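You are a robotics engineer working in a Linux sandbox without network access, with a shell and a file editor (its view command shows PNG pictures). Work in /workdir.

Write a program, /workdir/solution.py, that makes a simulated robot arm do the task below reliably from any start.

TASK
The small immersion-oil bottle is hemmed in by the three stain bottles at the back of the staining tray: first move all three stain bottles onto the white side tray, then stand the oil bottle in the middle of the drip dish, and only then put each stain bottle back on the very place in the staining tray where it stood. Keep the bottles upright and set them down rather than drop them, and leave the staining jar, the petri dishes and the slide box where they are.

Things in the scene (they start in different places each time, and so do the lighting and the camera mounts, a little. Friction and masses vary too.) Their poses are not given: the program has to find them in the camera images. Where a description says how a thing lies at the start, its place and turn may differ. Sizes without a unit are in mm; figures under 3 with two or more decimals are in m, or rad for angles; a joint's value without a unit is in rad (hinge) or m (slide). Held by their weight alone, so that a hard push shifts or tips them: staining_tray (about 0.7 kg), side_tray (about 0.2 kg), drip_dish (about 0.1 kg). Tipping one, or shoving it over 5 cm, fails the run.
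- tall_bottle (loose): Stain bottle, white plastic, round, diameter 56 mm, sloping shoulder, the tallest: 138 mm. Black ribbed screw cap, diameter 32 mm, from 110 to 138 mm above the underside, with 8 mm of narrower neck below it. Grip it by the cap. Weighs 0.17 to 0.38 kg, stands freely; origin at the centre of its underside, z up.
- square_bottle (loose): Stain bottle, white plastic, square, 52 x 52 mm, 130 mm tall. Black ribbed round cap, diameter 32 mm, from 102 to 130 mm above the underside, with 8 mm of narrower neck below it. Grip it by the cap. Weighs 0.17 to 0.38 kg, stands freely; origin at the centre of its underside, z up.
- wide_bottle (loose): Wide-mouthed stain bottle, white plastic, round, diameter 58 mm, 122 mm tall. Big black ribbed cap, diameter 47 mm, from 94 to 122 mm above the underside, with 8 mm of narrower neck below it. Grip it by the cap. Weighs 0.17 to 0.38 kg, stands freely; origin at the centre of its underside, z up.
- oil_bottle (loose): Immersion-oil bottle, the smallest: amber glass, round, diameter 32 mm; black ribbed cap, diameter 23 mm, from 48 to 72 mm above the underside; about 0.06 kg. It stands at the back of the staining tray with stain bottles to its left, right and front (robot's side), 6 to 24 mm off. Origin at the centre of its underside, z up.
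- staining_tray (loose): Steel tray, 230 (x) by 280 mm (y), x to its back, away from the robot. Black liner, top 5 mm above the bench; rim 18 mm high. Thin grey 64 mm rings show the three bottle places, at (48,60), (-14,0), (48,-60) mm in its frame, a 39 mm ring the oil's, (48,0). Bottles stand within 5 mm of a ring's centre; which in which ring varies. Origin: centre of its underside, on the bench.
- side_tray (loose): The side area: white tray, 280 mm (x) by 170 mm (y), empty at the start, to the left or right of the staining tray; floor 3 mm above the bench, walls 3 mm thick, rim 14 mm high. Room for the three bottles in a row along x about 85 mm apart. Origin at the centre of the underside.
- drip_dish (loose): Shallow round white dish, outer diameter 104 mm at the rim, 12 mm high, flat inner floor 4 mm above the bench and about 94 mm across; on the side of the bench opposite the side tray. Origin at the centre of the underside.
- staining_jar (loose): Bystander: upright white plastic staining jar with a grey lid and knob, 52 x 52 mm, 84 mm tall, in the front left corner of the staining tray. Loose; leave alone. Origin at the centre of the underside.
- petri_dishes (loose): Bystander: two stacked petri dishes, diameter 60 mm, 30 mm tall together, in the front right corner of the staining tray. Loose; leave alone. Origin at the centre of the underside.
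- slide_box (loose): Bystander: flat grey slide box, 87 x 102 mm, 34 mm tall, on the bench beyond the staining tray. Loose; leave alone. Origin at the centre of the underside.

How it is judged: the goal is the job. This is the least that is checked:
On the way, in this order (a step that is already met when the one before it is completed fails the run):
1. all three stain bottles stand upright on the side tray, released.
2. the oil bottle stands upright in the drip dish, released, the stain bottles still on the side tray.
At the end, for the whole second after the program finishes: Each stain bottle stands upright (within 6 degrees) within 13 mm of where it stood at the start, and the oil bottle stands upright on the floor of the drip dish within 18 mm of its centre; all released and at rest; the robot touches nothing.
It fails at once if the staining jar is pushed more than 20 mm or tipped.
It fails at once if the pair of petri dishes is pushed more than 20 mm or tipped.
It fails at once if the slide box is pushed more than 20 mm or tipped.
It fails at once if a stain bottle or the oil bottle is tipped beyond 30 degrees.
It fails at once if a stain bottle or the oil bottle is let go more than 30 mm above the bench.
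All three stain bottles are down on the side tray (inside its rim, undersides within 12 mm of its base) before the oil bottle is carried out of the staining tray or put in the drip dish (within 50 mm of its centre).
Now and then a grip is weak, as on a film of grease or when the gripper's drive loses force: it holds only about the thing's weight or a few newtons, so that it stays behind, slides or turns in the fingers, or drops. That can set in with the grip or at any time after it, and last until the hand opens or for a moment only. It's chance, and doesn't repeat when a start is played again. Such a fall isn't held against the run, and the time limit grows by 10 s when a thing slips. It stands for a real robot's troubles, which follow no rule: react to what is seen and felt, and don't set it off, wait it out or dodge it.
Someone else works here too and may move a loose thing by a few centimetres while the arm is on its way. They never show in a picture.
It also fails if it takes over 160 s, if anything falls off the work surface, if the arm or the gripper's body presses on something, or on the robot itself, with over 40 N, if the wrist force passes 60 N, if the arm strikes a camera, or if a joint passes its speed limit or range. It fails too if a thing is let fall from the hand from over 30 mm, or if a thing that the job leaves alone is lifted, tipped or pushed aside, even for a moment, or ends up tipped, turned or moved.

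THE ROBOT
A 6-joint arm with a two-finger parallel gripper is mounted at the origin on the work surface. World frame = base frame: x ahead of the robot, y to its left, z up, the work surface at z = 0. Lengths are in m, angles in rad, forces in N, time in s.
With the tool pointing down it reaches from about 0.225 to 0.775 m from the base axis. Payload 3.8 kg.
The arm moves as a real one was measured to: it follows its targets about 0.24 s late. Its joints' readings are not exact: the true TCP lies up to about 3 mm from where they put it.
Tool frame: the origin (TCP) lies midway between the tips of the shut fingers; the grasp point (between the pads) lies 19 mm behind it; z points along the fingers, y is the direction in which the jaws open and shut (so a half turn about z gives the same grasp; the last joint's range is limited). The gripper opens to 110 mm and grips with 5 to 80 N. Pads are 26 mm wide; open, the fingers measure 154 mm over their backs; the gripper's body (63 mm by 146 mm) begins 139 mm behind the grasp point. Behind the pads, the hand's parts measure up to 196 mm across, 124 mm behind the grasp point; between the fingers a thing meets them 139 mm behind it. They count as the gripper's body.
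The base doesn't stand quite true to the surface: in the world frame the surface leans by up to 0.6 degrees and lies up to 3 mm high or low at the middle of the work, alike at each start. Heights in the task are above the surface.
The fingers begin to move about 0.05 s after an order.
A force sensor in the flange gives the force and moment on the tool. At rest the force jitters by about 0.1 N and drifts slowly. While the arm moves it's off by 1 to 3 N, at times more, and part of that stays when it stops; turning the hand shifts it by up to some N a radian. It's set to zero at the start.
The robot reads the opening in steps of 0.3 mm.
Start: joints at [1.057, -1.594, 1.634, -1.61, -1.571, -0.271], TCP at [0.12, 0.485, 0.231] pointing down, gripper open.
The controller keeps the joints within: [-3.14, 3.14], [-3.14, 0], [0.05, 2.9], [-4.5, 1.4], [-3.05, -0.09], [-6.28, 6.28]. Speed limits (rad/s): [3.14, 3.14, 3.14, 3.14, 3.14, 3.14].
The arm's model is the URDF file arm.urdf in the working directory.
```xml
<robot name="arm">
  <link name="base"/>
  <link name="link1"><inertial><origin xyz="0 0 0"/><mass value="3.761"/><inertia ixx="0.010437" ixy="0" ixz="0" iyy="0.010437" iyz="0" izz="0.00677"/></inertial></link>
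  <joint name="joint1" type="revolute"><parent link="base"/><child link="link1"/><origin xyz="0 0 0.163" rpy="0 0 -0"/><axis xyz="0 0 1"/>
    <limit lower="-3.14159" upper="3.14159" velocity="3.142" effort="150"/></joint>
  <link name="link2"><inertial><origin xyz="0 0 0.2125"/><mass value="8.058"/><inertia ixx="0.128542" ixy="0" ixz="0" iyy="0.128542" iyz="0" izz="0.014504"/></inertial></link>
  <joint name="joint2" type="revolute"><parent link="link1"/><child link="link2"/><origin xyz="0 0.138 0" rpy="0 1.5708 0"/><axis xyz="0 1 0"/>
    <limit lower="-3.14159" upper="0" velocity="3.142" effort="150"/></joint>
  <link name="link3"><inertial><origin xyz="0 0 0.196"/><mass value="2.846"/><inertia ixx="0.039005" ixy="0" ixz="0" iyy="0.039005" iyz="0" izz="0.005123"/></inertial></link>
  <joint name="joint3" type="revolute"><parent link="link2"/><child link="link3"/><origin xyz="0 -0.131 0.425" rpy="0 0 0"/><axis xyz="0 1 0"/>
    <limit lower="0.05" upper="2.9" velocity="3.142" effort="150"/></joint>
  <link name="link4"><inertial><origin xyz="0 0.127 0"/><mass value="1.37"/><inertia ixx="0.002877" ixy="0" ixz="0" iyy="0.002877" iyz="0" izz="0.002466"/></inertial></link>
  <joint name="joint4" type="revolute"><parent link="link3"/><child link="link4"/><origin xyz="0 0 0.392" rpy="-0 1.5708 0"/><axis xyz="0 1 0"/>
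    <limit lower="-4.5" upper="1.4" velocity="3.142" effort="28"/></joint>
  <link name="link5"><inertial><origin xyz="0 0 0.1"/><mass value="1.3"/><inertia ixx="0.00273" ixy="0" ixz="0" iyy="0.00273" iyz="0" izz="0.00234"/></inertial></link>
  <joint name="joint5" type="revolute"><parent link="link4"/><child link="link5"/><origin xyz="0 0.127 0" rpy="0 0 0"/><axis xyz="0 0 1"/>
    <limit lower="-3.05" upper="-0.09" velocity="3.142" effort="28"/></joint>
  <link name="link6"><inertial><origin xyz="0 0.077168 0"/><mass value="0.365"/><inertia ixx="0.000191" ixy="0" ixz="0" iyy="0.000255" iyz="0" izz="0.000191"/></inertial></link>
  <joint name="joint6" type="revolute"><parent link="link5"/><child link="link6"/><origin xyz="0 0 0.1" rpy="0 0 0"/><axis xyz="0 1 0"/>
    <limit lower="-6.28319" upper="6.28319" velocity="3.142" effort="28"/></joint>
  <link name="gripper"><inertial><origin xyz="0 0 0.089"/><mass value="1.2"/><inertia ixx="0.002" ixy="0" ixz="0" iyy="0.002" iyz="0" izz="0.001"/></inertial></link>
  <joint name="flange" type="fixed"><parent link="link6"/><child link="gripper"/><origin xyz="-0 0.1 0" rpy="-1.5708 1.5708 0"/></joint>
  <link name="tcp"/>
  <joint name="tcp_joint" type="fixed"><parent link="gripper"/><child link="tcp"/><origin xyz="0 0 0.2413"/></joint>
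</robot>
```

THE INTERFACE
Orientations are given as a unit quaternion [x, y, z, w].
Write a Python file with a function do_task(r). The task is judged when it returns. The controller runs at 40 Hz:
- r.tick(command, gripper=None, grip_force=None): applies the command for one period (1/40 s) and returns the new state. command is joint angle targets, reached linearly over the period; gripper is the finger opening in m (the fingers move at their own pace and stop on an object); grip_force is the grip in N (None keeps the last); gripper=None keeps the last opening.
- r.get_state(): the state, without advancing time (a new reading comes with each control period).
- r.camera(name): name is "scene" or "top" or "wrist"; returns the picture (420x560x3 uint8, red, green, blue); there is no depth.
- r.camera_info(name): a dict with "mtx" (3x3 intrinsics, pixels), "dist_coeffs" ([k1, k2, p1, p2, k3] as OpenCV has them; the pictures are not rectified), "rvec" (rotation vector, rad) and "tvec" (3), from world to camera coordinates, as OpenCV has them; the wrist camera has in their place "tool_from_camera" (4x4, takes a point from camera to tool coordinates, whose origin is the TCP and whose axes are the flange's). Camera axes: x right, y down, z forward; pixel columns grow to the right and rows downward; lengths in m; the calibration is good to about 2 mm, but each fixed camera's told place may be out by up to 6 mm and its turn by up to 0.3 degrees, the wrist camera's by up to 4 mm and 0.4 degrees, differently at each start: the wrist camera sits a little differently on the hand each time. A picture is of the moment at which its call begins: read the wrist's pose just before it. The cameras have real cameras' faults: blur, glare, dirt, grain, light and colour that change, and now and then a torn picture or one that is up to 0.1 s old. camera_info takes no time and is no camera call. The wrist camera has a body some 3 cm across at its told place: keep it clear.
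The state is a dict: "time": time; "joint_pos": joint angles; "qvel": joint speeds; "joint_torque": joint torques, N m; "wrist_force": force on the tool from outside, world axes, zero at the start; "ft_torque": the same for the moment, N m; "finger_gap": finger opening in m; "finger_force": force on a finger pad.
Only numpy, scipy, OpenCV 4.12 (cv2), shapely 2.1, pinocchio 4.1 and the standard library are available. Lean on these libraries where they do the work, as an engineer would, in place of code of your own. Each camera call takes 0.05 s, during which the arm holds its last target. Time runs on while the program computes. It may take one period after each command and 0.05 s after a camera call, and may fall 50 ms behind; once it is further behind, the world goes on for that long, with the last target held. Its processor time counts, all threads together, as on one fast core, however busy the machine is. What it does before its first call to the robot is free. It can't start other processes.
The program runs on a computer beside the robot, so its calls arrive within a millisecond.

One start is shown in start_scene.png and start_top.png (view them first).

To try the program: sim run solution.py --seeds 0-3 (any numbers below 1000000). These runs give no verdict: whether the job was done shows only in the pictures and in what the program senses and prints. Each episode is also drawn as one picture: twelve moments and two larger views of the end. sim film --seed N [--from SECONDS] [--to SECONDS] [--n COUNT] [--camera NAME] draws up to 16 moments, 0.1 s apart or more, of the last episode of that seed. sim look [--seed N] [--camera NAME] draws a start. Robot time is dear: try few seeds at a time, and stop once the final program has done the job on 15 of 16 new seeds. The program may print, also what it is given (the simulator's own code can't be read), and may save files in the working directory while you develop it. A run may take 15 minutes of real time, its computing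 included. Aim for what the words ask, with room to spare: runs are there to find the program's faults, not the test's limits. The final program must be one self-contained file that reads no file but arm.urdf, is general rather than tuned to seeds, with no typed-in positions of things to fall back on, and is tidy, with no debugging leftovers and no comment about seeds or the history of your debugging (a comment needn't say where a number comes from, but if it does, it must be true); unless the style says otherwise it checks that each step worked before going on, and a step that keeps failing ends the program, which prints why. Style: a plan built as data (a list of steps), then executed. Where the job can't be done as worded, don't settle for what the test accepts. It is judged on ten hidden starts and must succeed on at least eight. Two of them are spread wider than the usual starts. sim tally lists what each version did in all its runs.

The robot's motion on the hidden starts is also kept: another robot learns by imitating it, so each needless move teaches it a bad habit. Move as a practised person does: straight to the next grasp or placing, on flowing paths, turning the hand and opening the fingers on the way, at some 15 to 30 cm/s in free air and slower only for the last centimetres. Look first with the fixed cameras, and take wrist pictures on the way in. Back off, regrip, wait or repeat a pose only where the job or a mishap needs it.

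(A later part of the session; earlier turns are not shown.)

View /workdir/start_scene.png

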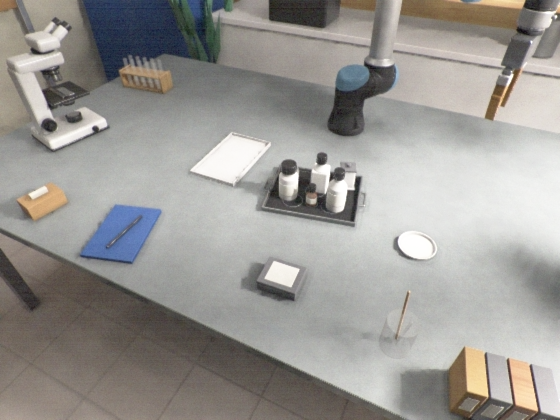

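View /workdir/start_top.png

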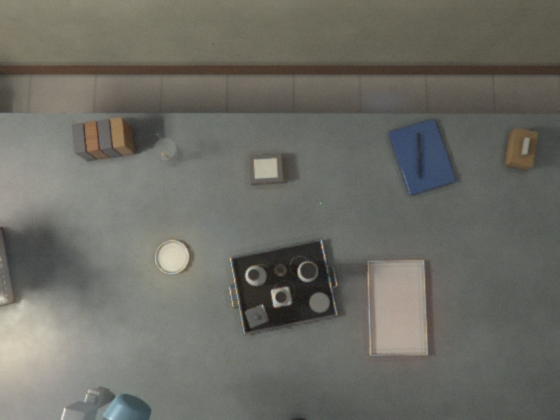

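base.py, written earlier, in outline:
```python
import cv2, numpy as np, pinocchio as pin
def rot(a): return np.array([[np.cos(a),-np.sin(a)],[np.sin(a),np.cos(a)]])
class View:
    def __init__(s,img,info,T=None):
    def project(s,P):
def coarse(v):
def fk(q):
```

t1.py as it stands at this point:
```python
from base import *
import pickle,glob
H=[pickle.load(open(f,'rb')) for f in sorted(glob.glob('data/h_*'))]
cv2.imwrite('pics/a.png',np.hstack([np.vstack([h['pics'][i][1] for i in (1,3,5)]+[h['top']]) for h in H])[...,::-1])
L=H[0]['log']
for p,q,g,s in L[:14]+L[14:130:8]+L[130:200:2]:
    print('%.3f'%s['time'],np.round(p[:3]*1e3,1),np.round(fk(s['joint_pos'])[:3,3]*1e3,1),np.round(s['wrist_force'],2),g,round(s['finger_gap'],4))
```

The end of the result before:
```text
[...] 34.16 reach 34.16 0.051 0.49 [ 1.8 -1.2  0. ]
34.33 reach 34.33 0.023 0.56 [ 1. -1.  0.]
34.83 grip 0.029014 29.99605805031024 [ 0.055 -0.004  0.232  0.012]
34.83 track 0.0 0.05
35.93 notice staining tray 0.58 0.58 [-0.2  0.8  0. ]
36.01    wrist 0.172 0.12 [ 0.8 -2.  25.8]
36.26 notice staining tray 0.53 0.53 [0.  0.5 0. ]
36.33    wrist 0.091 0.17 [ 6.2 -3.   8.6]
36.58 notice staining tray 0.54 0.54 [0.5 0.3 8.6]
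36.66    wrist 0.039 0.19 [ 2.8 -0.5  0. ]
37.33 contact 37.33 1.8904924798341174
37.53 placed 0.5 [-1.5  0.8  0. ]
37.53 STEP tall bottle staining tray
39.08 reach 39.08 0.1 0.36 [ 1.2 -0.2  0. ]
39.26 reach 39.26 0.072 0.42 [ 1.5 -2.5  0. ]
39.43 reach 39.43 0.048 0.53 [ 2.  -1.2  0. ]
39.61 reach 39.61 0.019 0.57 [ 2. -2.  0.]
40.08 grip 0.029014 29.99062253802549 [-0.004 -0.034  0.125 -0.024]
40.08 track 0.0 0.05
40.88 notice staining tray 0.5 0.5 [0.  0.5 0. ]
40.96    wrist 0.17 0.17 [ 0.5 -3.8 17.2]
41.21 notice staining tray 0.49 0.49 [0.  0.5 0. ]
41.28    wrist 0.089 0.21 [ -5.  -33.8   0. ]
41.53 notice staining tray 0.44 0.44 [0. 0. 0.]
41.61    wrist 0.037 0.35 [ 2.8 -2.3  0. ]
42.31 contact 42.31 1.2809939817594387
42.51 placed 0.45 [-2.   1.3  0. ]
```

View /workdir/pics/film_24_0.png

```bash
cd /workdir; cat > show.py <<'E'
import sys,pickle,cv2,numpy as np
from base import fk
d=pickle.load(open(f'data/r_{sys.argv[1]}.pkl','rb'));a,b=float(sys.argv[2]),float(sys.argv[3]);k=int(sys.argv[4]) if len(sys.argv)>4 else 0
np.set_printoptions(precision=1,suppress=True,linewidth=200)
ims=[cv2.putText(im.copy(),'%.2f'%s['time'],(5,20),0,.7,(255,0,0),2) for n,s,im in d['pics'] if a<=s['time']<=b and (len(sys.argv)<6 or n in sys.argv[5])][:12]
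while len(ims)%3:ims.append(ims[0]*0)
if ims:cv2.imwrite('pics/a.png',np.vstack([np.hstack(ims[i:i+3]) for i in range(0,len(ims),3)])[...,::-1])
if k:
  for q,g,s in [l for l in d['log'] if a<=l[2]['time']<=b][::k]:print('%.2f'%s['time'],fk(s['joint_pos'])[:3,3]*1e3,s['wrist_force'],'%.1f %.1f'%(s['finger_gap']*1e3,s['finger_force']))
E
python3 show.py 7520c7 4.4 7.6 2; python3 show.py 7520c7 17.7 25 0 wrist
```

View /workdir/pics/a.png

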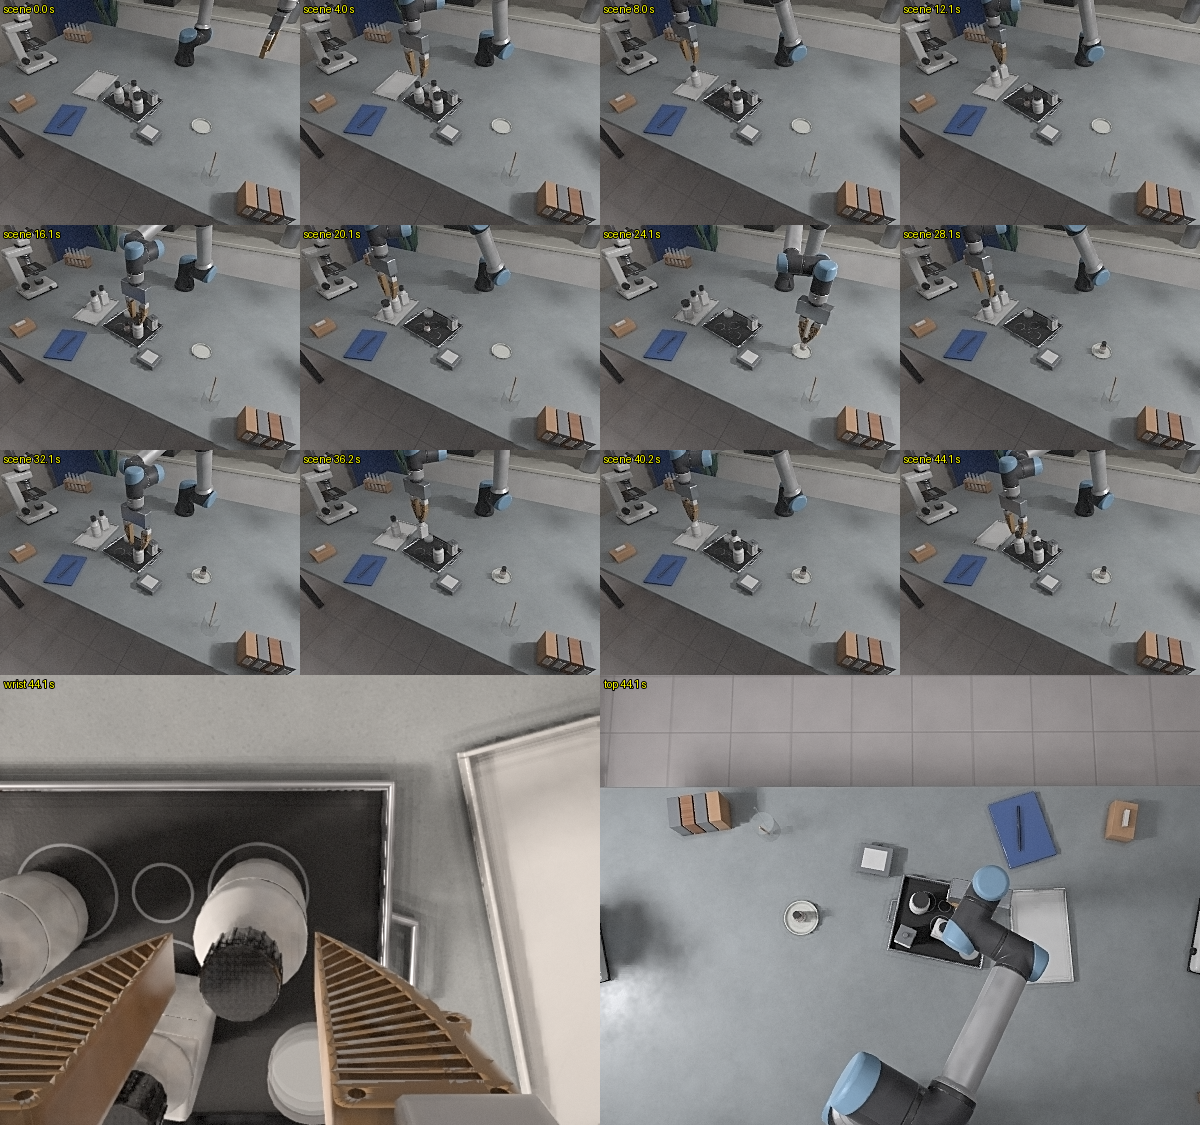

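```text
4.41 [ 607.  -196.5  153.9] [ 6.3 -9.   1.1] 60.0 0.0
4.51 [ 607.4 -197.7  142.8] [  6.8 -10.2   0. ] 60.0 0.0
4.56 [ 607.3 -198.   136.1] [ 7.2 -9.  -1.4] 60.0 0.0
4.61 [ 607.2 -198.1  130.4] [ 5.9 -9.2 -0.6] 60.0 0.0
4.66 [ 607.2 -198.2  125.7] [ 6.7 -9.9 -0.8] 60.0 0.0
4.71 [ 607.1 -198.3  122. ] [  6.9 -10.    0.2] 60.0 0.0
4.76 [ 607.  -198.3  119.4] [  7.1 -10.2  -1.6] 60.0 0.0
4.81 [ 607.  -198.4  118. ] [ 6.2 -9.9 -0.7] 50.9 0.0
4.86 [ 606.9 -198.4  117.4] [ 6.6 -9.8 -0.6] 33.9 0.4
4.91 [ 607.  -198.4  117.2] [ 6.6 -9.6  1.2] 29.0 30.0
4.96 [ 607.1 -198.4  117.2] [ 6.4 -9.2  1.2] 29.0 30.0
5.01 [ 606.9 -198.3  117.3] [ 6.8 -9.1 -3.3] 29.0 30.0
5.06 [ 606.7 -198.2  118.4] [  7.1 -10.   -4.1] 29.0 30.0
5.11 [ 606.6 -198.2  121.3] [ 5.7 -9.9 -4.4] 29.0 30.0
5.16 [ 606.7 -198.2  126.1] [  5.3 -10.2  -4.9] 29.0 30.0
5.21 [ 606.8 -198.4  132.8] [  6.6 -10.   -4.3] 29.0 30.0
5.26 [ 606.9 -199.   140.7] [  7.2 -10.   -1.7] 29.0 30.0
5.31 [ 606.7 -200.3  148. ] [ 7.9 -9.5 -2.7] 29.0 30.0
5.36 [ 606.  -202.7  153.5] [ 7.1 -8.8 -0.7] 29.0 30.0
5.41 [ 604.8 -206.1  157.2] [ 6.9 -8.1 -1.9] 29.0 30.0
5.46 [ 603.  -211.   159.5] [ 6.6 -8.2 -2. ] 29.0 30.0
5.51 [ 600.7 -217.9  160.8] [ 7.  -8.6 -2.2] 29.0 30.0
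5.56 [ 597.8 -226.7  161.4] [ 7.  -8.1 -1.8] 29.0 30.0
5.61 [ 594.3 -237.   161.6] [ 7.  -8.5 -2.2] 29.0 30.0
5.66 [ 590.6 -248.3  161.7] [ 7.8 -9.2 -2.3] 29.0 30.0
5.76 [ 582.8 -271.9  161.8] [ 6.4 -9.8 -3. ] 29.0 30.0
5.86 [ 574.8 -295.6  161.8] [  7.1 -11.   -2.2] 29.0 30.0
5.91 [ 570.9 -307.   161.8] [ 7.2 -9.2 -2.1] 29.0 30.0
5.96 [ 567.  -318.6  161.8] [ 7.1 -9.6 -1.8] 29.0 30.0
6.01 [ 562.9 -330.5  161.8] [ 6.8 -8.7 -2.5] 29.0 30.0
6.16 [ 550.8 -366.5  161.8] [ 5.9 -9.3 -2.7] 29.0 30.0
6.21 [ 546.8 -378.1  161.8] [  6.2 -10.4  -2.5] 29.0 30.0
6.26 [ 543.1 -388.9  161.7] [  6.  -10.8  -2.5] 29.0 30.0
6.31 [ 539.7 -398.6  161.3] [  5.5 -11.   -1.9] 29.0 30.0
6.41 [ 534.8 -412.3  157.6] [  6.2 -10.9  -2. ] 29.0 30.0
6.51 [ 532.4 -419.   149.5] [  5.6 -10.7  -2.1] 29.0 30.0
6.56 [ 531.8 -420.4  143.9] [  5.3 -11.1  -2.6] 29.0 30.0
6.61 [ 531.5 -420.8  138.2] [ 6.4 -9.9 -3.3] 29.0 30.0
6.66 [ 531.4 -420.9  133.3] [ 7.4 -9.  -2.8] 29.0 30.0
6.71 [ 531.3 -420.8  129.3] [ 7.3 -9.4 -2.8] 29.0 30.0
6.76 [ 531.3 -420.7  126.3] [ 5.8 -9.6 -2.6] 29.0 30.0
6.81 [ 531.4 -420.6  123.9] [  6.4 -10.   -3. ] 29.0 30.0
6.86 [ 531.4 -420.5  122.1] [ 6.4 -9.3 -2.5] 29.0 30.0
6.91 [ 531.4 -420.5  120.7] [ 6.2 -9.2 -1.7] 29.0 30.0
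6.96 [ 531.4 -420.4  119.5] [  6.1 -10.   -2.2] 29.0 30.0
7.01 [ 531.4 -420.4  118.5] [  6.5 -10.1  -2.6] 29.0 30.0
7.06 [ 531.4 -420.4  117.6] [ 6.3 -9.7 -2.3] 29.0 30.0
7.11 [ 531.4 -420.4  116.6] [ 6.1 -9.1 -2.1] 29.0 30.0
7.16 [ 531.4 -420.4  115.7] [ 6.8 -9.4 -1.4] 29.0 30.0
7.21 [ 531.4 -420.4  114.8] [ 6.7 -9.2 -2.4] 29.0 30.0
7.26 [ 531.4 -420.4  113.9] [ 5.9 -9.3  3.1] 29.0 30.0
7.31 [ 531.6 -420.8  113.6] [  5.7 -10.1  10.1] 29.3 30.0
7.36 [ 531.7 -420.9  113.6] [  6.7 -10.9   0.9] 32.3 0.1
7.41 [ 531.5 -420.6  113.1] [  6.7 -10.   -0.5] 46.0 0.0
7.46 [ 531.5 -420.5  113.1] [  6.8 -10.1  -0.4] 55.1 0.0
7.56 [ 531.5 -420.5  113.5] [ 7.5 -9.7 -0.2] 59.3 0.0
```

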